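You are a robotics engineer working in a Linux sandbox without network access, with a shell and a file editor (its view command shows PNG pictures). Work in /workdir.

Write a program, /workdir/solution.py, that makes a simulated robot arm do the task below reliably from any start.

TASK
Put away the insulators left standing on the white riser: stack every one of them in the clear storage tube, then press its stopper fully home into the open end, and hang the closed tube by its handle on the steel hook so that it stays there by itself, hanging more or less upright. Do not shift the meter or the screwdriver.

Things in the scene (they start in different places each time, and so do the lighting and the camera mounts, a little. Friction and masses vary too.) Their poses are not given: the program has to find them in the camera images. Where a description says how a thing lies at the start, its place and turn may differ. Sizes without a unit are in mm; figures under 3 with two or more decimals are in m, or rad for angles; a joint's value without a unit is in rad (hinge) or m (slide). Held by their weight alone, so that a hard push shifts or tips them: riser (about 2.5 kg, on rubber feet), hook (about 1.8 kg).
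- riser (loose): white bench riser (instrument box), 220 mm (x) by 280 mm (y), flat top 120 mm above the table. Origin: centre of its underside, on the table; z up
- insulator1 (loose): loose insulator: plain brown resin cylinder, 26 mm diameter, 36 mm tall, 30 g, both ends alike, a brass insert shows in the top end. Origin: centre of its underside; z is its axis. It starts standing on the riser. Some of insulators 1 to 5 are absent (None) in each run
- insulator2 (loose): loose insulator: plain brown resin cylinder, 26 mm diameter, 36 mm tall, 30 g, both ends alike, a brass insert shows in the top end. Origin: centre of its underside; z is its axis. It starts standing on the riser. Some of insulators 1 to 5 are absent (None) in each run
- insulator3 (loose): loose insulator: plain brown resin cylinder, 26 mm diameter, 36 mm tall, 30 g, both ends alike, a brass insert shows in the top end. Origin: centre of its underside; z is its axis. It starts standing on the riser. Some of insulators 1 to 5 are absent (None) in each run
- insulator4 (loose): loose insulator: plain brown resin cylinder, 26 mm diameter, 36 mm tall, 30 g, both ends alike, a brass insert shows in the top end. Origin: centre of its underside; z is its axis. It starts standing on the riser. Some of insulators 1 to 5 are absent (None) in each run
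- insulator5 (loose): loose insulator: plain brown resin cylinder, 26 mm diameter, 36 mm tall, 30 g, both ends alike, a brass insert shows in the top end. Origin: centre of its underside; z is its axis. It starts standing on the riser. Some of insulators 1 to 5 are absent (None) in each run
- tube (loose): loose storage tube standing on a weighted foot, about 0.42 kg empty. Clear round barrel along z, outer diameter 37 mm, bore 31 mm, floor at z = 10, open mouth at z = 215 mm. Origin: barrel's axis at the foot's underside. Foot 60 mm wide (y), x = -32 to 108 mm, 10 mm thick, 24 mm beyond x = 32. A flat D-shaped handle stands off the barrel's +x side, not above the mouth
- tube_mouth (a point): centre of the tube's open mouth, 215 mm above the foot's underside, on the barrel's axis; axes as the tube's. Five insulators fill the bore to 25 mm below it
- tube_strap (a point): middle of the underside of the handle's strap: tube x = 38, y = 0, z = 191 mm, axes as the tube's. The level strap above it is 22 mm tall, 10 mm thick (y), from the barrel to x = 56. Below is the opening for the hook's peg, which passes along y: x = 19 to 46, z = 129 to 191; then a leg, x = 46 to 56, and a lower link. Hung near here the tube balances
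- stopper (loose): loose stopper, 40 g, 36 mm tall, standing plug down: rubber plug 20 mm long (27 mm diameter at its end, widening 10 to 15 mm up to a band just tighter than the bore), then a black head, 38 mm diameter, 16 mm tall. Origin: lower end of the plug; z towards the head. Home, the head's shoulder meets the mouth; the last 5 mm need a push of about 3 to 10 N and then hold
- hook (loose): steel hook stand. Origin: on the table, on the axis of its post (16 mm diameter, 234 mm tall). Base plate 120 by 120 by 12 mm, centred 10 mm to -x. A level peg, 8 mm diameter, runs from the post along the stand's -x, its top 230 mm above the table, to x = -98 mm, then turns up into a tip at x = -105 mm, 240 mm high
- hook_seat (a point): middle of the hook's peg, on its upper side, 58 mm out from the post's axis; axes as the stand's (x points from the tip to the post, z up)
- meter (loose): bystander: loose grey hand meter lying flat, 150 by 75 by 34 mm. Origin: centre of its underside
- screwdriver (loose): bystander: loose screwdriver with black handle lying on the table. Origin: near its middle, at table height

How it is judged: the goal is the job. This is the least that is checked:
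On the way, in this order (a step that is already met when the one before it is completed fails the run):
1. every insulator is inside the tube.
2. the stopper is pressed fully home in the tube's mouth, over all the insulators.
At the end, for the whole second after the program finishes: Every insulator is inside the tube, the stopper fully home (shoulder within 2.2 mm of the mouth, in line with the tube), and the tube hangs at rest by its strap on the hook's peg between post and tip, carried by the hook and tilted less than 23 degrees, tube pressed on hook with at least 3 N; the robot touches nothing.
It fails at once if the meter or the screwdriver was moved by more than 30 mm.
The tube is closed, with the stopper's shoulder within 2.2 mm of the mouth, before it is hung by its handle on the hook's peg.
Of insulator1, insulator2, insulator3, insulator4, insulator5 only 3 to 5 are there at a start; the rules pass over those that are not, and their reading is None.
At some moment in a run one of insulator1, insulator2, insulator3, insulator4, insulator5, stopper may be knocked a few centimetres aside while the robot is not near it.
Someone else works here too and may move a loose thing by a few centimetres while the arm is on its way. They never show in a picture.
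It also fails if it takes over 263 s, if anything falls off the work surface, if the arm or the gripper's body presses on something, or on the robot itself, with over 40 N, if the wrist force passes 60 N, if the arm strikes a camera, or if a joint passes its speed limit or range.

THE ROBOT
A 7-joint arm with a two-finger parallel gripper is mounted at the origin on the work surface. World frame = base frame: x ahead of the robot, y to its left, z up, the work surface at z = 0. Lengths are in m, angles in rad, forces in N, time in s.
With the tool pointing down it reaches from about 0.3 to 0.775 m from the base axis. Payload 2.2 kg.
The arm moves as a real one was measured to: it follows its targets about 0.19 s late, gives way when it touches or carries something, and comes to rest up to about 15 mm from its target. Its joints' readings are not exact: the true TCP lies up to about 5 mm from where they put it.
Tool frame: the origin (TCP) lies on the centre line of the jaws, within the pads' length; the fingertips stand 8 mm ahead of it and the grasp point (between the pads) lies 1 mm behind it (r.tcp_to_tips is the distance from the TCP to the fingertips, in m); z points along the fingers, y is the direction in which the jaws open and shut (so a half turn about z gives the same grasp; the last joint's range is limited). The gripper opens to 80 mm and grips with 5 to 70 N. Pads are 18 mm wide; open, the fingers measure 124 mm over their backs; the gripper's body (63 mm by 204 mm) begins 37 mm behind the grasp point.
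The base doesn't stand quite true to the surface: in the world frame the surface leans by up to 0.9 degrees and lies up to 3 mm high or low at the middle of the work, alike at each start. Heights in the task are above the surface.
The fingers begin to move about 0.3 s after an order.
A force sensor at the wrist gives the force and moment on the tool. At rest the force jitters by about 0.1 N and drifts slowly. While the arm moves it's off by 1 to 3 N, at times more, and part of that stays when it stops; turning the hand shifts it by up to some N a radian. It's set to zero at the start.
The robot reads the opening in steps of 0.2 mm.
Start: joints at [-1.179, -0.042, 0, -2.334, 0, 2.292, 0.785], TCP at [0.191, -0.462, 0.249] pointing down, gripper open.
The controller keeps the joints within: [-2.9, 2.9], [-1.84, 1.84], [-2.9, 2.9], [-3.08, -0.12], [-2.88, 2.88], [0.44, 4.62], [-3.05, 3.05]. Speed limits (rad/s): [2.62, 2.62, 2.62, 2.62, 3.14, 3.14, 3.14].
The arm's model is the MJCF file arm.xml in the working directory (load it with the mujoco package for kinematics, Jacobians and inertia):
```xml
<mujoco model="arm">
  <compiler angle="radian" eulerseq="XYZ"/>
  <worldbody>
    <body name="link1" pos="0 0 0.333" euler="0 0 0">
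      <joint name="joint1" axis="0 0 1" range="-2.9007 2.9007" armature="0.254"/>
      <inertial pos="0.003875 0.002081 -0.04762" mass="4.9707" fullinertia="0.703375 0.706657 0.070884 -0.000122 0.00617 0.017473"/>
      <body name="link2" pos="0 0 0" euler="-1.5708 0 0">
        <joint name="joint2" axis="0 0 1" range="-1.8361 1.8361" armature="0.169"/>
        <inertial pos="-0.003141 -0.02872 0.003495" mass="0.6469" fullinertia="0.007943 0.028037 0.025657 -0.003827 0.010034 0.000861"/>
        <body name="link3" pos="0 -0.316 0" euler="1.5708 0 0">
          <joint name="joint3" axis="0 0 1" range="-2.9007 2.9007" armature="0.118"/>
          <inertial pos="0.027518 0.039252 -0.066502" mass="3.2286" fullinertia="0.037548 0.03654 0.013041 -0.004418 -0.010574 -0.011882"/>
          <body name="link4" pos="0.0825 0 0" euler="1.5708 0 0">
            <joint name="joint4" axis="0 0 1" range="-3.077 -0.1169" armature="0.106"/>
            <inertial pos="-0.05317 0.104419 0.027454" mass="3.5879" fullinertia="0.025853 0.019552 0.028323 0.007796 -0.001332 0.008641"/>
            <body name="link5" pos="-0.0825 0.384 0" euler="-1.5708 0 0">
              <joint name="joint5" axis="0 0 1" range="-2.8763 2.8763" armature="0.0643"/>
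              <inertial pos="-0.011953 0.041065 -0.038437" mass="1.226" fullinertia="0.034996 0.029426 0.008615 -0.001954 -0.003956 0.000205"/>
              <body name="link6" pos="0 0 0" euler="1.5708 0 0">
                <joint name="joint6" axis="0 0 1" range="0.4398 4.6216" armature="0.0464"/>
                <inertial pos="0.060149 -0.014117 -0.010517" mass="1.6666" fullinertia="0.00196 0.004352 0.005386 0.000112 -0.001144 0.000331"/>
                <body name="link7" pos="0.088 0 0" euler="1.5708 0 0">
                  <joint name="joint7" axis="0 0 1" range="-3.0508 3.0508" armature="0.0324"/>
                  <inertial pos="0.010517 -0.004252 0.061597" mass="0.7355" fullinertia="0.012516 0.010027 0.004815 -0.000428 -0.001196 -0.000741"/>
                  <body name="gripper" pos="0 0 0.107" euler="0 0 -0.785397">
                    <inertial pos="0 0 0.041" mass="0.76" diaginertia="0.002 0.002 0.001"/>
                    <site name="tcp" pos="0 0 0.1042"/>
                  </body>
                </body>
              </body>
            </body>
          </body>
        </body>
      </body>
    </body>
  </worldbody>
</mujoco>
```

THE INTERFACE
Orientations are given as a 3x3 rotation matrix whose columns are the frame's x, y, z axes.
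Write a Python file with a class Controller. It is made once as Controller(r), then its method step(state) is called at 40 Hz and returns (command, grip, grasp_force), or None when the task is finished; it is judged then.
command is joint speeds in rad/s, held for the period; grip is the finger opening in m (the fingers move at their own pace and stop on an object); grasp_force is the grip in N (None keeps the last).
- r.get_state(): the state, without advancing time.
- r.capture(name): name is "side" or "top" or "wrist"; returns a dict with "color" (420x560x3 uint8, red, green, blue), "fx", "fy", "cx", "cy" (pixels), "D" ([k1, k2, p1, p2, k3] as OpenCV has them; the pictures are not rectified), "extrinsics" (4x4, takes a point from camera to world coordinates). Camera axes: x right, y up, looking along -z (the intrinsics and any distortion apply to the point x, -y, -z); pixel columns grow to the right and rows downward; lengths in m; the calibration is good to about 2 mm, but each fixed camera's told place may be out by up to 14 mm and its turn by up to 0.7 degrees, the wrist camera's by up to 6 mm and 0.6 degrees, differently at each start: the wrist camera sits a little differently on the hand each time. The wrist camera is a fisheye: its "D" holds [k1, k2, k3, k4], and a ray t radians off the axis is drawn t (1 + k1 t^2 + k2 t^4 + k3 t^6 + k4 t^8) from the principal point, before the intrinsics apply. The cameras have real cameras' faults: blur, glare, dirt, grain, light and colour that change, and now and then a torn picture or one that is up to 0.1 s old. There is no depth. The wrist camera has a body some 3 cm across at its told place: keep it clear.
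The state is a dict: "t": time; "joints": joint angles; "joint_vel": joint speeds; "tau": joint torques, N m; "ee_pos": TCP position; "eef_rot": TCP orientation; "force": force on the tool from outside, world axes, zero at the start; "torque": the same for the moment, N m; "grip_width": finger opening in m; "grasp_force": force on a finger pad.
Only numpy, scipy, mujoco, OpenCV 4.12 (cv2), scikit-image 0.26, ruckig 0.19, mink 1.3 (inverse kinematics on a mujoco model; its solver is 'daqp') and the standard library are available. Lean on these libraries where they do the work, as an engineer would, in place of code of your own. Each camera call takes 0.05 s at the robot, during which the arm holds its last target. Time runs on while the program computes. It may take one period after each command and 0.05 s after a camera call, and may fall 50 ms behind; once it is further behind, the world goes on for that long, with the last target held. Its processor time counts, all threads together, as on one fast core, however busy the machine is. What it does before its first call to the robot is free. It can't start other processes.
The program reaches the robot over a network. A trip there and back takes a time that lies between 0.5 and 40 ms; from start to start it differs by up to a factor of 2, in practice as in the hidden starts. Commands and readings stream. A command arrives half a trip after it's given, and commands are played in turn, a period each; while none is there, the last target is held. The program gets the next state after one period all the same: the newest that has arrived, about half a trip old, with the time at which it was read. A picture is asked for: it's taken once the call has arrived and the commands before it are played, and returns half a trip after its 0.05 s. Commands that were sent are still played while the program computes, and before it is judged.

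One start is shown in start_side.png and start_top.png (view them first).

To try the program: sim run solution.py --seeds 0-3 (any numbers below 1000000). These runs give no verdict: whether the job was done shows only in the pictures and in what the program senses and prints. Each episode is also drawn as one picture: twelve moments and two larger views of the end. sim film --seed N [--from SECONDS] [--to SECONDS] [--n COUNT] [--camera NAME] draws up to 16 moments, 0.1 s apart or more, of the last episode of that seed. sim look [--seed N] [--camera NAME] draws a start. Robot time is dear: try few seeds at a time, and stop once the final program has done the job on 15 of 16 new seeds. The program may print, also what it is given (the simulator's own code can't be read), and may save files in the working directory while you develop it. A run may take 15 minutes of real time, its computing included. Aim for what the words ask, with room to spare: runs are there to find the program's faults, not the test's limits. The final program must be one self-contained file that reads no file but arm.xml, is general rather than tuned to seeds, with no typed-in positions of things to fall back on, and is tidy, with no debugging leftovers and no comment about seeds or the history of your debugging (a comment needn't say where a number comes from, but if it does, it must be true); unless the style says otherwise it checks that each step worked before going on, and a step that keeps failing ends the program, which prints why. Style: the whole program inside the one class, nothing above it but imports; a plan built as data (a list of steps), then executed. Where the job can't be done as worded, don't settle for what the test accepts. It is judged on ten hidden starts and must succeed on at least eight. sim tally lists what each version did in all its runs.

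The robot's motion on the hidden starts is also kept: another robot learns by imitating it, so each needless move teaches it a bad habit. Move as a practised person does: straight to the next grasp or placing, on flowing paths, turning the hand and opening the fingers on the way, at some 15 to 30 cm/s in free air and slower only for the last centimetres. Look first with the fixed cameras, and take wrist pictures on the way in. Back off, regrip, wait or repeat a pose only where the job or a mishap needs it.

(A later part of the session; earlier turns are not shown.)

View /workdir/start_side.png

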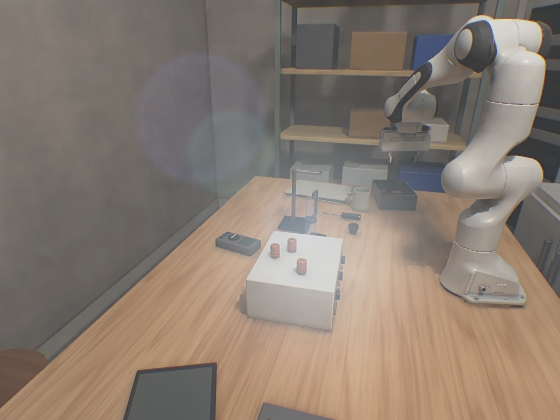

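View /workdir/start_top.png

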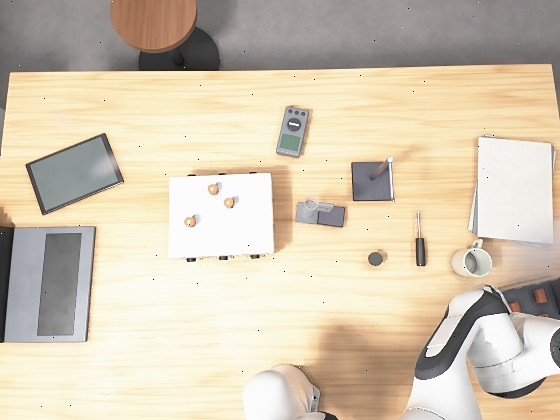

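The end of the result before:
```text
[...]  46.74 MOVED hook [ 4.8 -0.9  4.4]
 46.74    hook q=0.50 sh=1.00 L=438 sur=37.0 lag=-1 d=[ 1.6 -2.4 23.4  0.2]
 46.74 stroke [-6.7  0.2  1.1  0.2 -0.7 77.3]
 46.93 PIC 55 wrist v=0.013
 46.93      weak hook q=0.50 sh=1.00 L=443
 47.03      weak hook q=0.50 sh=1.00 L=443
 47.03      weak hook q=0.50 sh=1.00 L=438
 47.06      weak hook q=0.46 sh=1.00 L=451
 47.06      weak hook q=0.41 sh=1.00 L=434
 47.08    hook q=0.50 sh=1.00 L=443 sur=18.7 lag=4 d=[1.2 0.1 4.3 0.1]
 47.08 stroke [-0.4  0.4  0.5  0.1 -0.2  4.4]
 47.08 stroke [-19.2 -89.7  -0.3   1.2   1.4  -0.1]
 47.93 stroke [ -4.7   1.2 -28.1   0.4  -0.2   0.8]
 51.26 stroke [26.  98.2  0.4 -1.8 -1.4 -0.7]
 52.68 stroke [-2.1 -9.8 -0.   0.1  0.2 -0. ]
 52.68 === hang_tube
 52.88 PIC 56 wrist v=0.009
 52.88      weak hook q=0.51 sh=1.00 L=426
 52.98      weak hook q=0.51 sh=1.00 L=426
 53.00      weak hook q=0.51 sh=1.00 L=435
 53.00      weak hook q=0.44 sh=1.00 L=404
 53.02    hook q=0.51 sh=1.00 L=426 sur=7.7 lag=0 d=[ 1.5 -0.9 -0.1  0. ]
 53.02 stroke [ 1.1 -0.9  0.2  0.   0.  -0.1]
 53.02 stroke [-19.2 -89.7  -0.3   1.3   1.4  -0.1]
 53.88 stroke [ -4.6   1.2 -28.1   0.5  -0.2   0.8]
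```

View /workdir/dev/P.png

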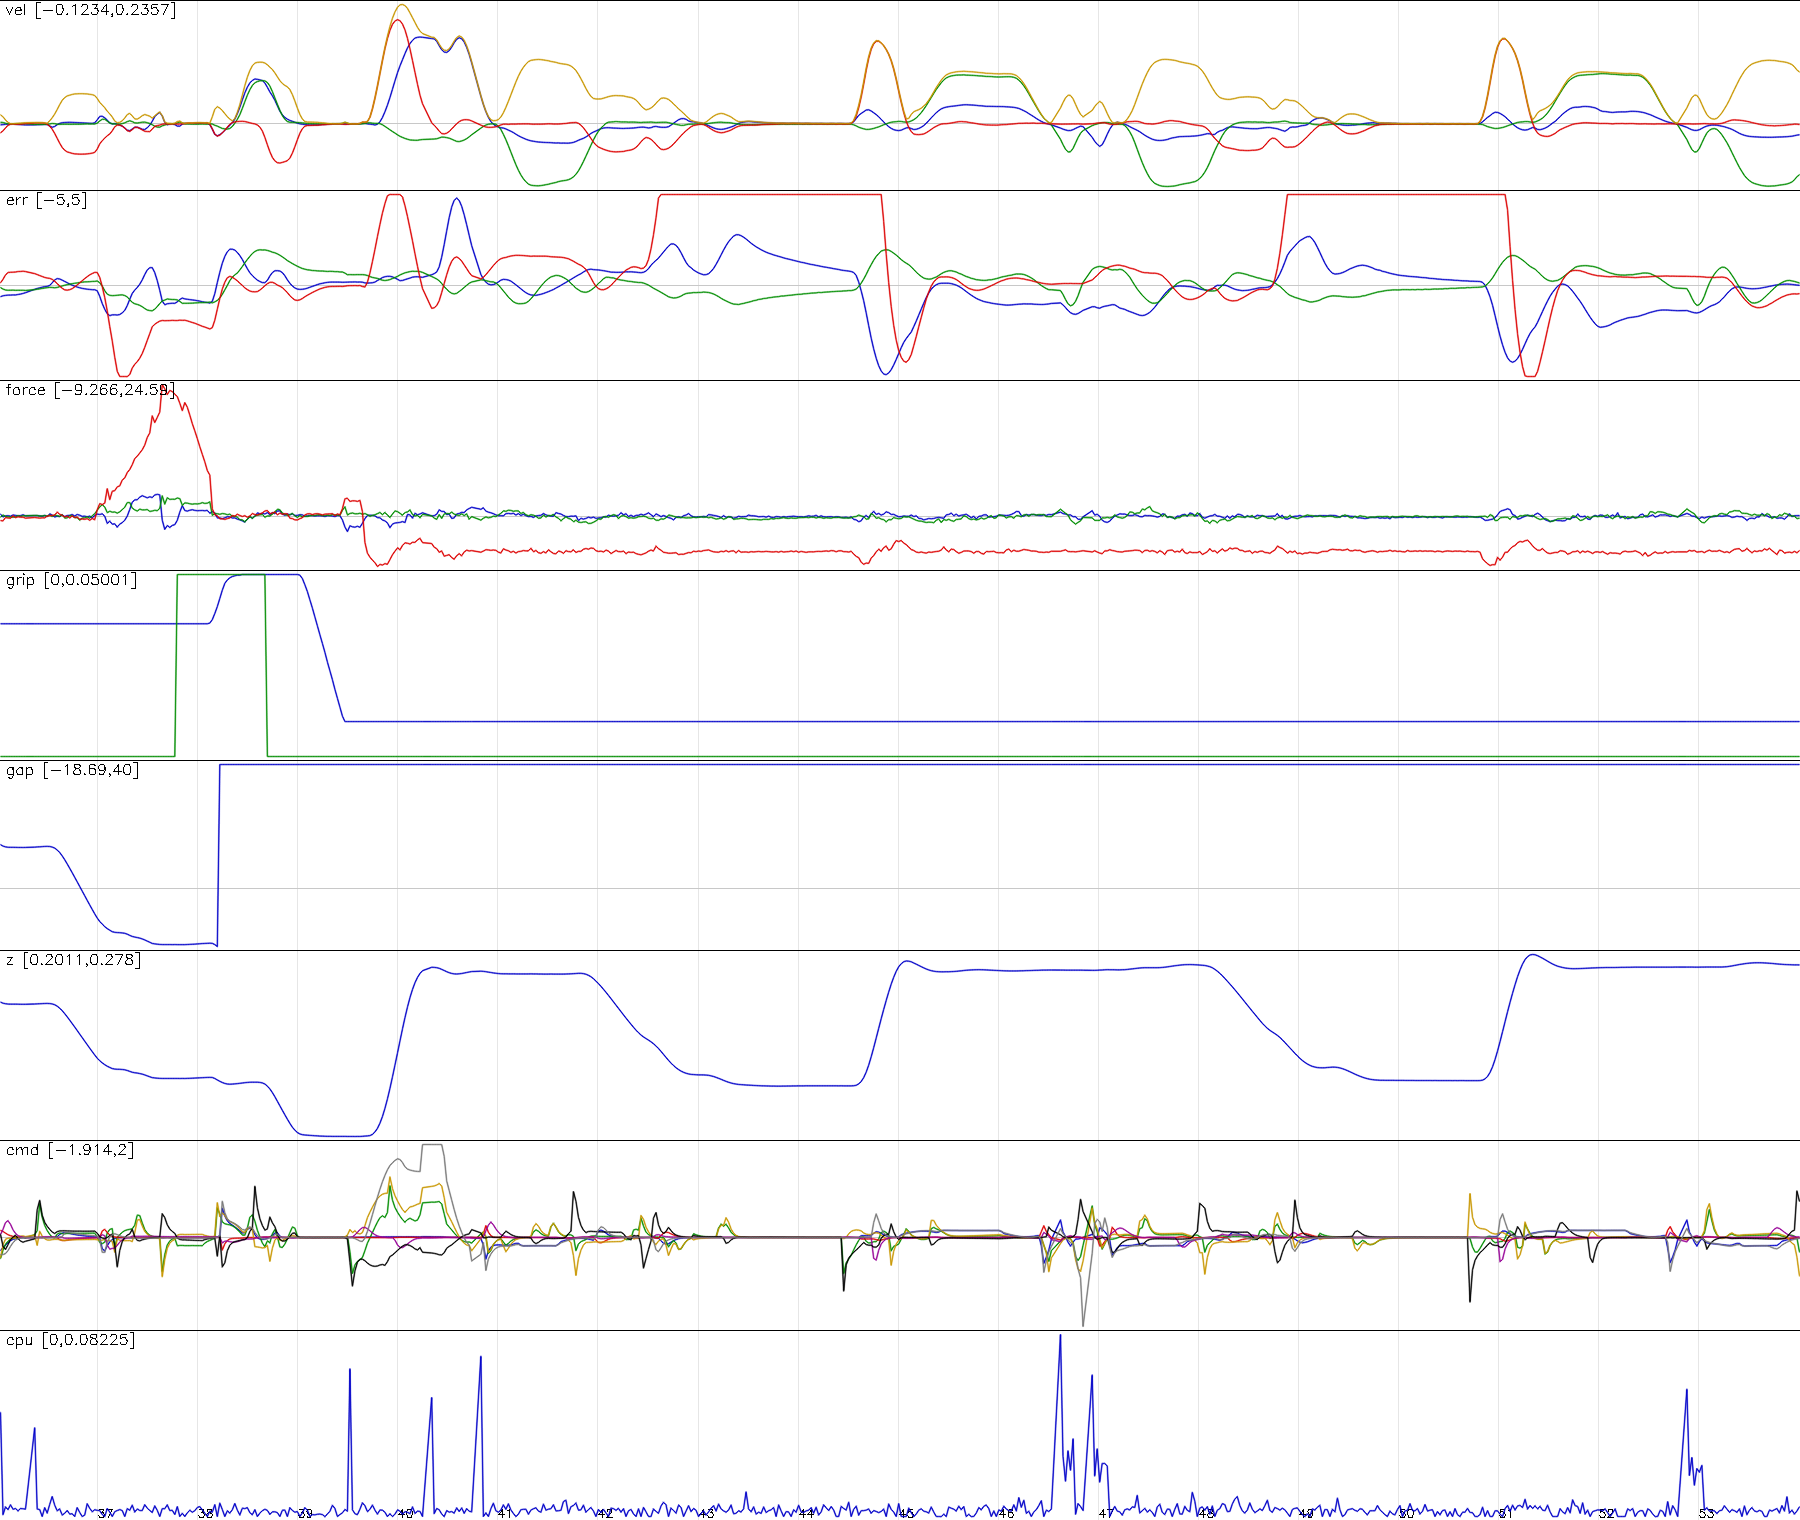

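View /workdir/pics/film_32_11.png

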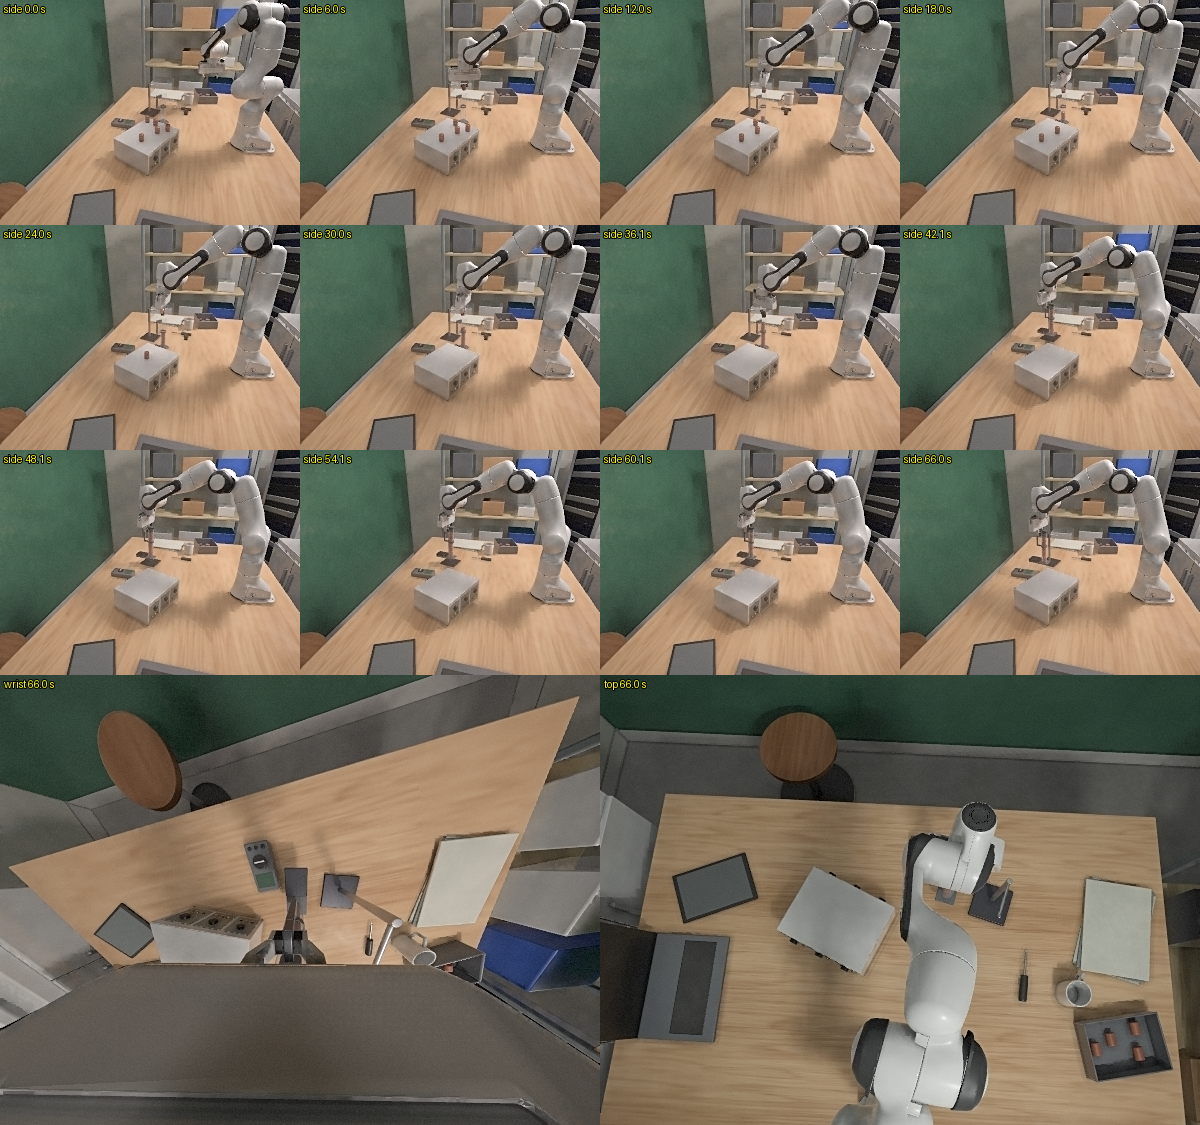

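```bash
cd /workdir/dev && cat > t10.py <<'E'
from rp import *
L=[]
for sd in '11 12 10 9 7 8ok'.split():
  d=load(sd); print('##',sd)
  for k,p in enumerate(d['pics'][:22]):
    if k<2: continue
    c,pic=restore(d,k); line=''
    for n in ('hook','tube'):
        so=c.solids(pic,n); ms=[c.fit(pic,n,R_,p_,so) for R_,p_ in c.lookalikes(n,*c.pose(n))]
        if ms[0] and ms[0].share>.6:
            line+=f" {n}{'*' if c.things[n].confirmed else ' '}"+' '.join(f'{c.evidence(m):4.0f}({m.quality:.2f})' if m else '   -      ' for m in ms)
            if sd=='11' and k==2 and n=='hook': L+=[show(c,pic,m,W=130) for m in ms]
    print(k,p['cam'][0],f'{pic.blur:.1f}' if p['cam']=='top' else f"{np.linalg.norm(p['twist'][:3]):.2f}",line)
sheet(L,2)
E
OMP_NUM_THREADS=1 python t10.py
```

View /workdir/dev/T.png

```text
## 11
2 w 0.27  hook   37(0.40)   53(0.44)   70(0.50)  104(0.60) tube   14(0.41)    8(0.34)
3 w 0.25  hook*  36(0.38)   87(0.52)   46(0.40)   68(0.47) tube   -8(0.31)   -5(0.29)
4 w 0.27  hook*  55(0.44)  113(0.61)  113(0.66)   73(0.53) tube   43(0.41)   -7(0.28)
5 w 0.17  tube* 142(0.60)   -4(0.29)
6 w 0.00  tube* 173(0.71)   32(0.40)
7 w 0.29  hook*  58(0.42)  158(0.64)  118(0.63)   74(0.51) tube* -10(0.29)  -26(0.21)
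8 w 0.07  hook*  53(0.40)  195(0.75)   46(0.39)   68(0.46) tube*  96(0.60)   19(0.36)
9 w 0.01  hook*  40(0.37)  235(0.82)   38(0.37)   99(0.52) tube* 131(0.70)   31(0.40)
10 t 1.0 
11 w 0.00  hook*  45(0.37)  300(0.84)   17(0.33)   48(0.40) tube* 117(0.61)   40(0.42)
12 w 0.27  tube*  32(0.37)  -15(0.27)
13 w 0.19  tube* 151(0.67)   -7(0.28)
14 w 0.00  tube* 157(0.82)   29(0.40)
15 w 0.27  hook*  82(0.50)  227(0.84)  140(0.67)   85(0.52) tube*  38(0.41)  -15(0.26)
16 w 0.12  hook*  77(0.46)  241(0.81)  101(0.54)   77(0.48) tube*  98(0.56)   40(0.40)
17 t 1.0 
18 w 0.00  hook* 101(0.47)  280(0.78)  132(0.57)  104(0.50) tube* 182(0.66)   53(0.41)
19 w 0.27  hook*  88(0.51)  209(0.75)  127(0.62)   83(0.49) tube*  20(0.35)  -34(0.21)
20 w 0.18  hook* 105(0.68)  153(0.86)  104(0.68)   81(0.59) tube* 138(0.62)   -5(0.29)
21 w 0.00  tube* 180(0.77)   56(0.47)
## 12
2 w 0.26  hook  -18(0.24)    7(0.33)   50(0.46)   54(0.50)
3 w 0.25  hook   21(0.35)   97(0.59)   34(0.38)   21(0.36) tube   74(0.51)   29(0.40)
4 w 0.27  hook*  94(0.54)   28(0.38)   42(0.42)   -5(0.29) tube* -36(0.22)  -81(0.11)
5 w 0.27  tube*  -0(0.30)  -53(0.18)
6 w 0.16 
7 w 0.00 
8 w 0.27  hook*  61(0.44)   46(0.43)    5(0.31)   39(0.39) tube* -67(0.14)  -78(0.11)
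9 w 0.07  hook* 121(0.55)   37(0.38)   25(0.36)  -10(0.28) tube*  63(0.49)  -32(0.22)
10 w 0.00  hook* 162(0.62)   55(0.42)   31(0.37)  130(0.54) tube*  84(0.54)  -24(0.24)
11 t 1.0 
12 w 0.00  hook* 224(0.69)   94(0.48)   35(0.37)   42(0.37) tube*  59(0.44)  -19(0.28)
13 w 0.26  hook*  69(0.43)   41(0.39)    9(0.32)   41(0.38) tube* -20(0.26)  -69(0.16)
14 w 0.18  tube*  32(0.35)  -90(0.17)
15 w 0.00  tube* 209(0.65)   13(0.32)
16 w 0.31  tube* -71(0.18) -118(0.11)
17 w 0.10  hook*  96(0.50)   62(0.44)   -2(0.30)   65(0.43) tube*  52(0.45)  -24(0.24)
18 t 1.0 
19 w 0.00  hook* 225(0.70)  105(0.50)   11(0.32)   42(0.37) tube*  60(0.44)  -19(0.29)
20 w 0.27  hook*  66(0.48)   60(0.49)   36(0.41)   34(0.38) tube* -76(0.15) -119(0.07)
21 w 0.18  tube*  97(0.51)  -32(0.23)
## 10
2 w 0.27  hook  182(0.84)   63(0.47)   66(0.50)  111(0.63)
3 w 0.25  hook*  94(0.55)   20(0.35)   74(0.50)   13(0.33) tube   66(0.48)   -8(0.28)
4 w 0.27  hook* 119(0.57)   79(0.52)   48(0.42)   42(0.40) tube*  45(0.40)   -1(0.30)
5 w 0.17  tube* 151(0.63)   -4(0.29)
6 w 0.00  tube* 182(0.73)   54(0.44)
7 w 0.27  hook* -16(0.26)  -21(0.25)  -17(0.26)  -28(0.24) tube* -33(0.23)  -47(0.20)
8 w 0.08  hook* 183(0.78)   52(0.42)  149(0.71)   53(0.43) tube* 148(0.72)   33(0.39)
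9 w 0.00  hook* 193(0.81)   51(0.42)  156(0.73)   40(0.39) tube* 155(0.75)   33(0.39)
10 t 1.0 
11 w 0.00  hook* 217(0.83)   59(0.42)  183(0.77)   47(0.41) tube* 175(0.75)   49(0.45)
12 w 0.27  hook*  32(0.37)   17(0.34)   10(0.32)    5(0.31) tube*  -3(0.30)  -38(0.24)
13 w 0.27  tube*  79(0.48)  -28(0.24)
14 w 0.19 
15 w 0.00 
16 w 0.34  tube*  51(0.45)  -34(0.21)
17 w 0.27  hook*  23(0.35)   20(0.35)   10(0.33)    5(0.31) tube* -15(0.29)  -37(0.23)
18 w 0.13  hook* 109(0.60)   54(0.43)   92(0.56)   31(0.37) tube*  97(0.58)    1(0.30)
19 w 0.03  hook* 180(0.78)   56(0.43)  148(0.71)   35(0.38) tube*  20(0.36)   21(0.36)
20 w 0.05  hook* 177(0.77)   47(0.41)  138(0.68)   18(0.34) tube*  21(0.36)   19(0.35)
21 w 0.01  hook* 200(0.82)   54(0.42)  150(0.71)   31(0.37) tube* 150(0.73)   32(0.38)
## 9
2 w 0.27  hook  -11(0.27)   14(0.33)  -29(0.22)   18(0.34)
3 w 0.33  hook   63(0.42)   58(0.45)   23(0.35)    2(0.30) tube   38(0.43)  -36(0.19)
4 w 0.25  hook  133(0.77)   51(0.48)   81(0.59)   39(0.44) tube*  21(0.36)  -59(0.14)
5 w 0.16  tube* 196(0.64)  -64(0.19)
6 w 0.01  tube* 116(0.49)  -35(0.25)
7 w 0.00  tube* 250(0.72)   -3(0.29)
8 w 0.32  tube*   9(0.32)  -72(0.17)
9 w 0.07  tube*  60(0.46)  -48(0.20)
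10 w 0.02  tube*  75(0.49)  -14(0.28)
11 t 1.0  hook* 127(0.73)  102(0.64)   76(0.56)   69(0.56)
12 w 0.00  tube*  92(0.48)   -7(0.29)
13 w 0.27  tube*  48(0.40)  -48(0.20)
14 w 0.19 
15 w 0.00 
16 w 0.17  hook*  72(0.60)   20(0.40)   39(0.46)   19(0.40)
17 w 0.00  hook*  88(0.69)   23(0.42)   39(0.51)   33(0.47)
18 w 0.30  hook*  74(0.60)   30(0.45)   37(0.44)   13(0.36)
19 w 0.27  hook* 161(0.81)   51(0.50)   57(0.49)   50(0.49) tube*  83(0.52)  -15(0.26)
20 w 0.12  hook* 158(0.73)   60(0.49)   35(0.39)   66(0.51) tube*  92(0.55)   20(0.35)
21 t 1.0  hook* 130(0.74)  108(0.66)   88(0.60)   78(0.60)
## 7
2 w 0.26  hook  100(0.61)   30(0.38)   88(0.59)   48(0.42) tube   30(0.50)   -8(0.24)
3 w 0.26  hook  148(0.66)   83(0.54)   36(0.40)   40(0.39) tube   83(0.59)   16(0.36)
4 w 0.27  tube*  71(0.47)  -18(0.25)
5 w 0.27  tube*  42(0.41)   -9(0.28)
6 w 0.17 
7 w 0.00 
8 w 0.27  tube*  16(0.34)  -35(0.21)
9 w 0.07  hook* 175(0.88)  107(0.64)  101(0.64)   86(0.56) tube*  97(0.58)   14(0.34)
10 w 0.01  hook* 180(0.90)  114(0.67)  100(0.64)   82(0.54) tube* 107(0.60)   27(0.37)
11 t 1.0  hook* 123(0.70)   82(0.57)   59(0.49)   42(0.49)
12 w 0.00  hook* 168(0.88)  111(0.67)  107(0.67)  100(0.65) tube* 152(0.64)   30(0.38)
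13 w 0.27  tube*  42(0.40)  -37(0.21)
14 w 0.27 
15 w 0.17 
16 w 0.00 
17 w 0.27  tube*  57(0.57)    5(0.32)
18 w 0.27  tube*  19(0.35)  -31(0.23)
19 w 0.12  hook* 205(0.89)  106(0.65)   97(0.59)   85(0.54) tube*  75(0.52)   19(0.36)
20 t 1.0  hook* 125(0.71)   81(0.57)   59(0.50)   46(0.49)
21 w 0.00  hook* 174(0.89)  113(0.67)  112(0.68)   98(0.62) tube* 157(0.62)   27(0.36)
## 8ok
2 w 0.27  hook   65(0.50)   18(0.35)   79(0.55)   23(0.36) tube   98(0.66)   -1(0.30)
3 w 0.27  hook   70(0.50)   52(0.47)   36(0.42)   11(0.33) tube*  55(0.43)  -12(0.27)
4 w 0.27  tube*  14(0.33)  -34(0.21)
5 w 0.27  tube*  51(0.47)  -18(0.23)
6 w 0.17  tube*  85(0.72)   -5(0.27)
7 w 0.00 
8 w 0.27  hook  168(0.84)   63(0.55)   63(0.55)   69(0.57) tube*  66(0.50)    2(0.31)
9 w 0.27  hook* 199(0.76)   71(0.50)   57(0.43)   37(0.40) tube*  53(0.44)   12(0.34)
10 w 0.07  hook* 244(0.79)   52(0.42)   46(0.39)   57(0.43) tube* 101(0.61)   30(0.40)
11 w 0.01  hook* 258(0.81)   56(0.43)   47(0.39)   62(0.43) tube* 119(0.67)   25(0.39)
12 t 1.0 
13 w 0.00  hook* 277(0.79)   62(0.44)   47(0.38)   32(0.36) tube* 134(0.65)   46(0.45)
14 w 0.27  hook* 207(0.83)   62(0.50)   68(0.52)   67(0.49) tube*  66(0.46)    5(0.31)
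15 w 0.27  tube* 102(0.63)   18(0.38)
16 w 0.18  tube*  70(0.67)    0(0.30)
17 w 0.00 
18 w 0.27  hook* 156(0.87)   51(0.54)   55(0.56)   53(0.53) tube*  95(0.61)    1(0.31)
19 w 0.27  hook* 198(0.76)   41(0.42)   50(0.42)   42(0.42) tube*  50(0.42)   -4(0.30)
20 w 0.13  hook* 215(0.76)   37(0.39)   31(0.37)   42(0.40) tube*  63(0.49)   12(0.34)
21 t 1.0
```

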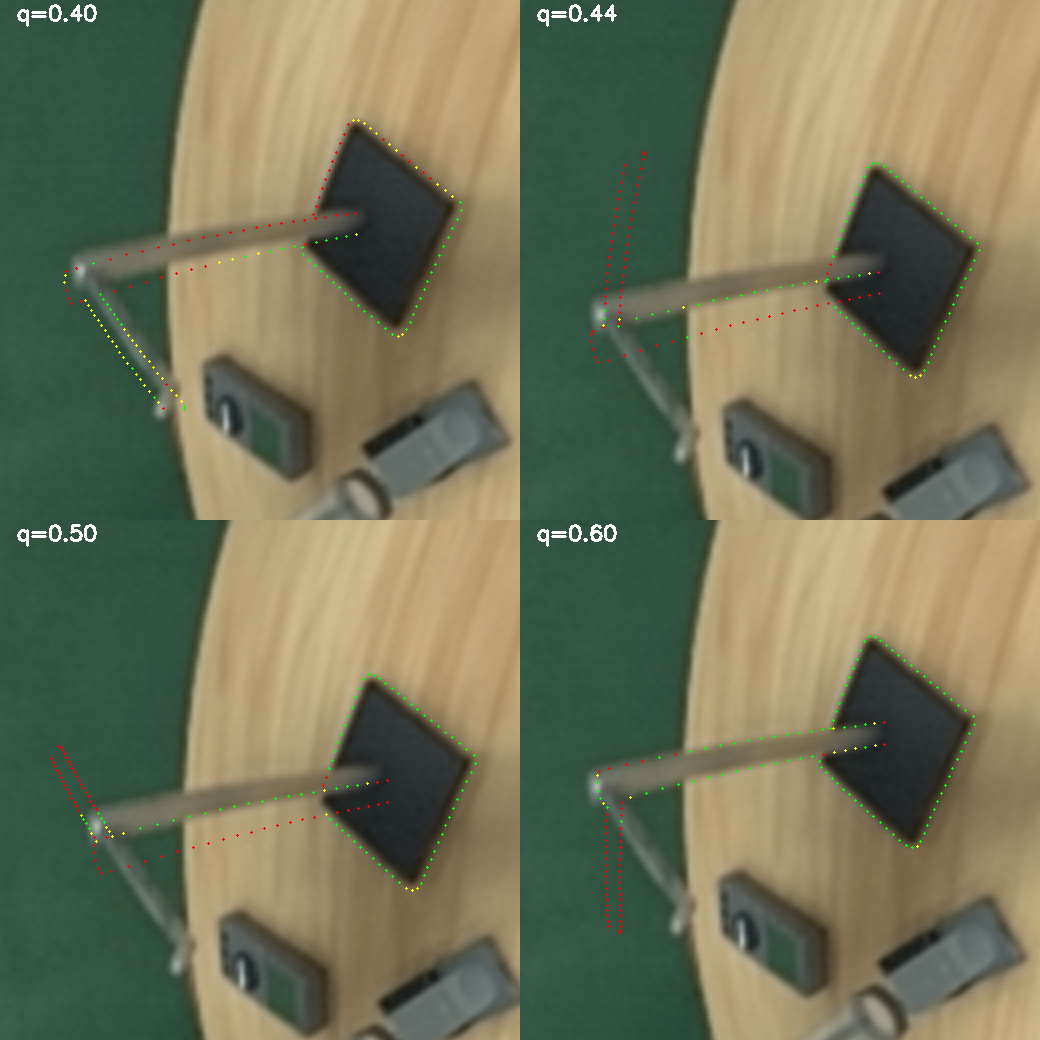

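```bash
cd /workdir && cat > /tmp/e.py <<'E'
import sys; sys.path.insert(0,'dev')
import edit
from edit import *
meth('recognise','''
    def recognise(self, picture, name, wanted):
        """A thing's match: where it was, or, if it is wanted or in plain view, anywhere near."""
        thing, solids = self.things[name], self.solids(picture, name)
        starts = [self.pose(name)]
        match = self.fit(picture, thing.kind, *starts[0], solids)
        if not wanted and not (match and match.share > 0.6 and match.length > 30):
            return None
        if not self.convincing(match, thing.kind, 0.1 if wanted or not self.settled(name) else 0.0):
            found = yield from self.search(picture, name, solids)
            if found and (match is None or found.quality > match.quality + 0.06):
                match = found
                starts.append((found.R, found.p))
        if match and picture.camera == "wrist" and not self.settled(name):
            match = yield from self.vote(picture, name, match, starts, solids)
        return match if self.convincing(match, thing.kind) and match.share > 0.35 else None
''')
meth('confirm','''
    def vote(self, picture, name, match, starts, solids):
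        """Lets a picture vote on which way round a thing stands; a sharp one counts for more.

        Returns the match for the way that leads, if this picture agrees with it.
        """
        thing = self.things[name]
        scores, matches = np.zeros(len(thing.votes)), [match] * len(thing.votes)
        scores[0] = self.evidence(match)
        for start in starts:
            for way, (R, p) in list(enumerate(self.lookalikes(name, *start)))[1:]:
                yield from self.breathe()
                other = self.fit(picture, name, R, p, solids)
                if other and (score := self.evidence(other)) > scores[way]:
                    scores[way], matches[way] = score, other
        best = np.argmax(scores)
        if not self.convincing(matches[best], name, 0.04):
            return match
        thing.votes += scores / picture.blur ** 2
        if best != np.argmax(thing.votes):
            return None
        matches[best].way = best
        return matches[best]

    def settled(self, name):
        """Whether it is beyond doubt which way round a thing stands."""
        votes = self.things[name].votes
        return np.all(votes[0] > votes[1:] + 150)
''')
rep('''        self.things[name] = SimpleNamespace(kind=kind, index=index, confirmed=False, pinned=False)
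''','''        votes = np.zeros(self.FACES[name].ways if name in self.FACES else 1)
        votes[0] = 30.0
        self.things[name] = SimpleNamespace(kind=kind, index=index, votes=votes, pinned=False)
''')
rep('''"""A thing is confirmed once its way round is settled, and pinned by a sharp close picture."""''',
'''"""Votes count for this way round and its lookalikes. A sharp close picture pins a thing."""''')
rep('''quality=fit.sum() / size.sum(), length=6 * size.sum(), share=outline.share)''','''quality=fit.sum() / size.sum(), length=6 * size.sum(), share=outline.share, way=0)''')
rep('''            if not self.absorb(picture, name, match, 24.0):
''','''            if match.way or not self.absorb(picture, name, match, 24.0):
''')
rep('''                if not self.convincing(match, thing.kind, 0.04 if name == wanted else 0.1):
''','''                if not self.convincing(match, thing.kind, 0.04 if name == wanted or match.way else 0.1):
''')
rep('''        self.absorb(picture, name, match)
        thing.pinned = False
''','''        self.absorb(picture, name, match)
        thing.votes, thing.pinned = np.roll(thing.votes, -match.way), False
''')
rep('"""Starts afresh on a thing that has been moved. The riser takes unmatched insulators along."""','"""Starts afresh on a thing that is not where it was. The riser takes unmatched insulators along."""')
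meth('look_again','''
    def look_again(self, name):
        """Rises for a wider view and searches afresh for a thing."""
        yield from self.back_off(0.07)
        picture = yield from self.snap()
        self.things[name].votes[:] = 0.0
        if name in (yield from self.see(picture, ["riser", name], name)):
            return
        if name in self.insulators():
            del self.things[name]
            self.find_insulators(picture, fallen=True)
        elif name == "stopper":
            yield from self.find_stopper()
''')
rep('''            self.loosen("hook", 0.005)
            return reason
''','''            self.loosen("hook", 0.005)
            self.things["hook"].votes[:] = 0.0
            return reason
''')
save()
E
python /tmp/e.py; grep -n "confirm" solution.py; cat dev/replay.py; cat dev/stress.py
```

```text
from rp import *
def replay(sd,verbose=True,mod=None,tmax=99):
    d=load(sd); P=d['pics']; c=Controller(R(P[0]['state'],{})); log=[]
    if mod: mod(c)
    ab=c.absorb
    def absorb(pic,n,m,lim=np.inf):
        r=ab(pic,n,m,lim); log.append(f'{n[:3]}:{m.quality:.2f}/{m.surprise:.0f}'+('' if r else 'X')); return r
    c.absorb=absorb; states=[l for l in d['log']]; out=[]
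    for k,p in enumerate(P):
        if 'tube' not in p['things'] and k>1 or p['t']>tmax: break
        c.r=R(p['state'],{p['cam']:[p['shot']]}); c.history.clear(); c.history.extend([l for l in states if p['t']-.3<l['t']<p['t']-.01] or [p['state']]); log.clear()
        step=[l for l in states if l['t']>=p['t']-1e-6][0]['step']
        if c.held and not p['held']: c.held=None; c.loosen('tube',.001)
        pic=c.photo(p['cam']); names=[m[0] for m in p['m']]
        if k==0:
            for n in c.FACES: c.find(pic,n)
            c.find_insulators(pic); continue
        if k==1: c.see_pads(pic,True); continue
        if p['cam']=='top': continue
        if 'pads' in names or (k+1<len(P) and P[k+1]['held'] and not p['held']):
            Rr,pp=c.hand(); n=min([n for n in c.things if c.things[n].kind in c.ROUND],key=lambda n:np.linalg.norm(c.pose(n)[1]-pp)); e=(c.pose(n)[1]-pp)@Rr
            c.reset(c.HELD,[e[0],0,e[2]],[.0012,.0002,.001]); c.held=c.things.pop(n).kind; c.held_turn=np.diag([1.,-1,-1]); c.see_pads(pic); c.see_held(pic); ex=f'grasp {e*1e3} held {c.x[23:26]*1e3}'
        else:
            def rel():
                Rr,pp=c.hand(); Rt,pt=c.pose('tube'); return pt+Rt[:,2]*.215-pp
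            b=rel(); drain(c.see(pic,sorted([n for n in c.things if n!='meter'],key=lambda n:n!='tube'),'tube' if c.held else None)); a=rel()
            ex=f'dmouth {(a-b)*1e3}' if np.linalg.norm(a[:2])<.02 else ''
            if ex: out.append((a-b)*1e3)
        if verbose: print(k,f"{p['t']:.1f} v={np.linalg.norm(pic.twist[:3]):.2f}",'shake',np.round(c.x[26:32]*1e3,1),' '.join(log),ex)
    print(sd,c.x[:6]*1e3,c.x[12:22]*1e3,c.x[22],'rms',np.sqrt(np.mean(np.square(out),0)))
    return c
if __name__=='__main__':
    for sd in sys.argv[1:]: replay(sd)
from rp import *
from collections import Counter,defaultdict
rng=np.random.default_rng(0); res=defaultdict(Counter); wq=defaultdict(list); tq=defaultdict(list)
for sd in sys.argv[1:]:
    d=load(sd)
    for k,p in enumerate(d['pics'][:-1]):
        if p['cam']!='wrist' or p['t']<4.5: continue
        c,pic=restore(d,k); hp=pic.hand[1]; sp=np.linalg.norm(pic.twist[:3])
        cand=[n for n in c.things if n not in('meter','riser') and np.linalg.norm((c.pose(n)[1]-hp)[:2])<(.2 if n=='hook' and c.held=='closed tube' else .06)]
        if not cand or (sp<.005 and not c.held) : continue
        n=min(cand,key=lambda n:np.linalg.norm((c.pose(n)[1]-hp)[:2])); kind=c.things[n].kind
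        def prep():
            c,pic=restore(d,k); w=np.linalg.norm(pic.twist[3:]); pic.blur=np.hypot(1,(sp+.15*w)/.16); pic.sharp=sp+.15*w<.065
            for t in c.things.values(): t.pinned=False
            return c,pic
        c,pic=prep(); key=(kind,'sharp' if pic.sharp else 'blur')
        s=drain(c.see(pic,[n],n)); true=c.pose(n)[1]; res[key]['plain seen' if s else 'plain MISSED']+=1
        m=c.fit(pic,kind,*c.pose(n),c.solids(pic,n)); 
        if m: tq[key].append(m.quality)
        for j in range(3):
            c,pic=prep(); a=rng.uniform(0,6.28); r=rng.uniform(.02,.05); i=c.things[n].index; c.x[i[:2]]+=r*np.array([np.cos(a),np.sin(a)])
            if kind not in c.ROUND: c.x[i[2]]+=rng.uniform(-.25,.25)
            m=c.fit(pic,kind,*c.pose(n),c.solids(pic,n))
            if m: wq[key].append(m.quality)
            s=drain(c.see(pic,[n],n)); e=np.linalg.norm((c.pose(n)[1]-true)[:2])
            res[key]['unseen' if not s else 'ok' if e<.004 else 'WRONG']+=1
            if s and e>=.004: print(sd,k,n,round(e*1e3),round(r*1e3),round(sp,2))
for k in sorted(res): print(k,dict(res[k]),'true q',np.percentile(tq[k],[0,10,50]),'wrong q',np.percentile(wq[k],[50,90,100]))
```

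```bash
cd /workdir/dev && sed -i "s/c.things={n:NS(\*\*t) for n,t in p\['things'\].items()}/c.things={n:NS(**{'votes':np.array([999.]),**t}) for n,t in p['things'].items()}/" rp.py && sed -i 's/{k:dict(vars(v)) for k,v in s.things.items()}/{k:dict(vars(v),votes=v.votes.copy()) for k,v in s.things.items()}/; s/s.note(f.MOVED {n} /s.note(f'"'"'MOVED {n} way{m.way} /' hooks.py && cat > t11.py <<'E'
from rp import *
import replay as RP, io, contextlib
for sd in sys.argv[1:]:
  for n,way in ((None,0),('hook',1),('hook',2),('hook',3),('tube',1)):
    ev=[]
    def mod(c):
        fi=c.find_insulators
        def f(pic,fallen=False):
            fi(pic,fallen)
            if n:
                R_,p_=c.lookalikes(n,*c.pose(n))[way]; i=c.things[n].index; c.x[i[:3]]=[*p_[:2],np.arctan2(R_[1,0],R_[0,0])]
        c.find_insulators=f
        di=c.displace
        def g(pic,nm,m,o): ev.append(f'{nm[:4]}{m.way}@{c.now:.1f}'); di(pic,nm,m,o)
        c.displace=g
    with contextlib.redirect_stdout(io.StringIO()): c=RP.replay(sd,False,mod,tmax=15)
    print(sd,n,way,'hook',np.round([c.yaw_of('hook')%6.283,*c.pose('hook')[1][:2]*1e3],2),c.things['hook'].votes.round(),'tube',round(c.yaw_of('tube')%6.283,2),c.things['tube'].votes.round(),'plane',c.x[19:22]*1e3,ev)
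E
nproc; for s in "11 12" "10 7" "8ok 13" "2 4"; do OMP_NUM_THREADS=1 python t11.py $s > /tmp/o_${s// /}.txt 2>&1 & done; wait; cat /tmp/o_*.txt
```

```text
4
10 None 0 hook [   6.07  654.07 -237.22] [522. 174. 365. 154.] tube 2.24 [305.  73.] plane [-2.8   8.05  0.23] []
10 hook 1 hook [   6.07  654.32 -237.97] [710. 230. 547. 235.] tube 2.24 [304.  71.] plane [-2.7   9.16 -0.31] ['hook3@2.4']
10 hook 2 hook [   6.07  654.44 -238.01] [756. 238. 603. 260.] tube 2.24 [304.  72.] plane [-2.78  9.45 -0.77] ['hook2@2.4']
10 hook 3 hook [   6.07  654.27 -237.98] [710. 199. 547. 265.] tube 2.24 [304.  72.] plane [-2.74  9.12 -0.33] ['hook1@2.4']
10 tube 1 hook [   6.07  653.68 -237.58] [525. 174. 365. 178.] tube 2.24 [275. 102.] plane [-2.76  7.98  0.69] ['tube1@3.2']
7 None 0 hook [   0.23  609.95 -365.42] [448. 257. 239. 198.] tube 4.53 [255.  63.] plane [-1.97 14.86 -0.82] []
7 hook 1 hook [   0.23  610.   -365.67] [587. 398. 358. 299.] tube 4.53 [258.  71.] plane [-1.65 14.99 -0.14] ['hook3@2.2']
7 hook 2 hook [   0.23  610.78 -365.85] [582. 363. 388. 306.] tube 4.53 [259.  74.] plane [-2.51 18.78  0.33] ['hook2@7.2']
7 hook 3 hook [   0.23  611.35 -365.94] [417. 252. 252. 236.] tube 4.53 [245.  64.] plane [-2.46 18.45 -0.31] ['hook1@2.2']
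7 tube 1 hook [   0.23  609.99 -365.68] [447. 258. 241. 207.] tube 4.53 [341. 137.] plane [-1.8  14.47 -0.98] ['tube1@2.2']
11 None 0 hook [   6.    623.22 -287.52] [362. 165. 206. 155.] tube 0.81 [289.  79.] plane [-3.13 11.12 -1.89] []
11 hook 1 hook [   6.    623.19 -287.37] [567. 258. 299. 198.] tube 0.81 [290.  76.] plane [-3.08 11.24 -1.47] ['hook3@6.1']
11 hook 2 hook [   6.    622.89 -287.76] [518. 199. 346. 201.] tube 0.81 [292.  96.] plane [-3.2  10.41 -2.31] ['hook2@5.5', 'hook0@6.5']
11 hook 3 hook [   6.    623.23 -287.47] [569. 193. 313. 228.] tube 0.81 [191.  41.] plane [-3.16 11.18 -1.53] ['hook1@2.9']
11 tube 1 hook [   6.01  623.12 -287.59] [363. 167. 208. 146.] tube 0.81 [405. 180.] plane [-3.2  11.   -2.21] ['tube1@3.4']
12 None 0 hook [   6.23  671.31 -228.89] [450. 249. 130. 260.] tube 2.55 [262.  31.] plane [-2.74  5.38 -1.65] ['hook1@2.1']
12 hook 1 hook [   6.23  671.41 -228.84] [316. 129. 104. 142.] tube 2.55 [253.  20.] plane [-2.83  5.38 -1.43] []
12 hook 2 hook [   6.23  671.   -228.58] [645. 443. 151. 259.] tube 2.55 [232.  18.] plane [-2.66  4.38 -0.18] ['hook3@6.5']
12 hook 3 hook [   6.23  671.15 -228.67] [647. 403. 187. 263.] tube 2.55 [168.  17.] plane [-2.65  5.08 -0.31] ['hook2@6.5']
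12 tube 1 hook [   6.23  671.05 -229.12] [447. 251. 149. 257.] tube 2.55 [210.  58.] plane [-2.7   4.82 -2.14] ['hook1@2.1', 'tube1@3.6']
2 None 0 hook [   0.2   675.43 -203.03] [504. 173. 343. 215.] tube 2.18 [225.  27.] plane [-2.86 13.77 -0.91] []
2 hook 1 hook [   0.2   675.52 -203.  ] [632. 271. 480. 305.] tube 2.18 [224.  28.] plane [-2.84 13.82 -0.86] ['hook3@2.8']
2 hook 2 hook [   0.2   675.39 -202.97] [728. 282. 557. 374.] tube 2.18 [225.  28.] plane [-2.79 13.46 -0.72] ['hook2@3.5']
2 hook 3 hook [   0.2   675.54 -203.  ] [641. 244. 486. 338.] tube 2.18 [224.  27.] plane [-2.84 13.85 -0.83] ['hook1@2.8']
2 tube 1 hook [   0.2   675.31 -203.16] [506. 177. 345. 222.] tube 2.18 [281.  61.] plane [-2.53 13.64 -0.13] ['tube1@3.5']
4 None 0 hook [   0.1   609.6  -317.25] [552. 240. 257. 352.] tube 1.96 [335. 110.] plane [-3.35  9.8  -3.8 ] []
4 hook 1 hook [   0.11  609.31 -316.92] [662. 401. 345. 498.] tube 1.96 [215.  64.] plane [-2.91  7.33 -4.3 ] ['hook3@7.2']
4 hook 2 hook [   0.11  609.31 -316.92] [662. 369. 380. 498.] tube 1.96 [215.  64.] plane [-2.91  7.34 -4.3 ] ['hook2@7.2']
4 hook 3 hook [   0.11  609.53 -316.57] [699. 383. 359. 543.] tube 1.96 [217.  55.] plane [-2.68  7.26 -4.07] ['hook1@3.6']
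4 tube 1 hook [   0.1   609.5  -317.24] [549. 252. 255. 350.] tube 1.96 [307. 139.] plane [-3.42  9.72 -3.73] ['tube1@2.8']
8ok None 0 hook [   0.29  631.61 -250.53] [400. 140. 138. 119.] tube 1.93 [205.  49.] plane [-2.05 13.01 -3.72] []
8ok hook 1 hook [   0.29  631.63 -250.65] [370. 169. 141. 121.] tube 1.93 [205.  48.] plane [-2.03 12.94 -3.57] ['hook3@7.1']
8ok hook 2 hook [   0.29  631.66 -250.61] [370. 139. 169. 122.] tube 1.93 [206.  47.] plane [-2.   12.91 -3.47] ['hook2@7.1']
8ok hook 3 hook [   0.29  631.71 -250.56] [370. 140. 137. 154.] tube 1.93 [205.  46.] plane [-1.98 13.13 -3.48] ['hook1@2.8']
8ok tube 1 hook [   0.29  631.63 -250.67] [400. 140. 117. 121.] tube 1.93 [291. 114.] plane [-2.03 12.64 -3.56] ['tube1@2.8']
13 None 0 hook [   6.27  667.89 -292.18] [690. 459. 265. 414.] tube 5.34 [299.  69.] plane [-1.49 13.1  -3.31] ['tube0@2.7', 'hook1@6.5']
13 hook 1 hook [   6.27  667.83 -291.59] [468. 275. 146. 242.] tube 5.34 [296.  71.] plane [-1.79 12.4  -3.36] ['tube0@2.7']
13 hook 2 hook [   6.27  667.73 -292.04] [700. 494. 289. 384.] tube 5.34 [299.  68.] plane [-1.54 12.31 -3.26] ['tube0@3.5', 'hook3@6.5']
13 hook 3 hook [   6.27  667.75 -292.04] [466. 287. 251. 258.] tube 5.34 [299.  68.] plane [-1.54 12.36 -3.27] ['tube0@3.5', 'hook2@6.5']
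13 tube 1 hook [   6.27  667.93 -292.19] [688. 455. 265. 415.] tube 5.34 [285. 104.] plane [-1.47 13.23 -3.26] ['tube1@2.7', 'hook1@6.5']
```

```bash
cd /workdir && cat > /tmp/e.py <<'E'
import sys; sys.path.insert(0,'dev')
import edit
from edit import *
rep('''hint = 20 * match.R[:2, 0] @''','''hint = 40 * match.R[:2, 0] @''')
rep('''        borne = 0
        while borne < 4 and self.now < down + 2.0:
''','''        borne, sunk = 0, 0.0
        while borne < 4 and sunk < 0.007 and self.now < down + 2.0:
''')
rep('''            yield
        if borne < 4 or abs(self.state["ee_pos"][2] - self.goal()[2]) > 0.007:
''','''            yield
            sunk = self.goal()[2] - self.state["ee_pos"][2]
        if borne < 4 or abs(sunk) > 0.007:
''')
save()
E
python /tmp/e.py; OMP_NUM_THREADS=1 python dev/off.py | awk '{print $1,$2,$3,$5,gsub(/ins:/,"")}' | tr '\n' ';'; echo; awk 'length>120' solution.py; time sim run solution.py --seeds 11,100-102
```

```text
0 None 1.15 hoo:0.79 5;1 None 1.16 hoo:0.73 5;2 None 1.0 hoo:0.71 5;3 None 1.65 hoo:0.59 5;4 None 1.52 hoo:0.65 5;5 None 1.0 hoo:0.82 5;6 None 1.45 hoo:0.69 3;7 None 1.49 hoo:0.68 4;8 None 0.99 hoo:0.80 3;9 None 1.7 hoo:0.62 4;10 None 1.28 hoo:0.72 3;11 None 1.24 hoo:0.80 5;12 None 1.66 hoo:0.53 4;13 None 1.4 hoo:0.52 3;
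seed 11: ran (45.28 s, 0.3 s of it while the program computed)
  peaks (forces smoothed over 0.04 s; joint_speed as a share of its limit): {'wrist_N': 21.1, 'joint_speed': 0.6}; upsets: ['insulator5 knocked at 23.3 s']
  printed:
    Done after 44.0 s: 5 insulators in the closed tube, which hangs on the hook.
seed 100: ran (41.14 s, 0.48 s of it while the program computed)
  peaks (forces smoothed over 0.04 s; joint_speed as a share of its limit): {'wrist_N': 20.78, 'joint_speed': 0.31}; upsets: ['stopper knocked at 7.6 s']
  printed:
    Done after 39.8 s: 4 insulators in the closed tube, which hangs on the hook.
seed 101: ran (47.08 s, 1.43 s of it while the program computed)
  peaks (forces smoothed over 0.04 s; joint_speed as a share of its limit): {'wrist_N': 19.63, 'joint_speed': 0.47}
  printed:
    2.9 s, 'pick insulator 3': the way is no longer clear; trying again.
    26.1 s, 'check_riser': an insulator is still out; trying again.
    Done after 45.8 s: 5 insulators in the closed tube, which hangs on the hook.
seed 102: ran (2.45 s, 0.86 s of it while the program computed)
  peaks (forces smoothed over 0.04 s; joint_speed as a share of its limit): {'wrist_N': 0.07, 'joint_speed': 0.0}
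  printed:
    0.1 s, 'survey': cannot find the stopper; trying again.
    0.4 s, 'survey': cannot find the stopper; trying again.
    0.7 s, 'survey': cannot find the stopper; trying again.
    Giving up at 'survey': cannot find the stopper.
seed 11 drawn, picture: /workdir/pics/film_36_11.png
seed 100 drawn, picture: /workdir/pics/film_36_100.png
seed 101 drawn, picture: /workdir/pics/film_36_101.png
seed 102 drawn, picture: /workdir/pics/film_36_102.png
4 run

real	3m13.872s
user	0m0.069s
sys	0m0.029s
```

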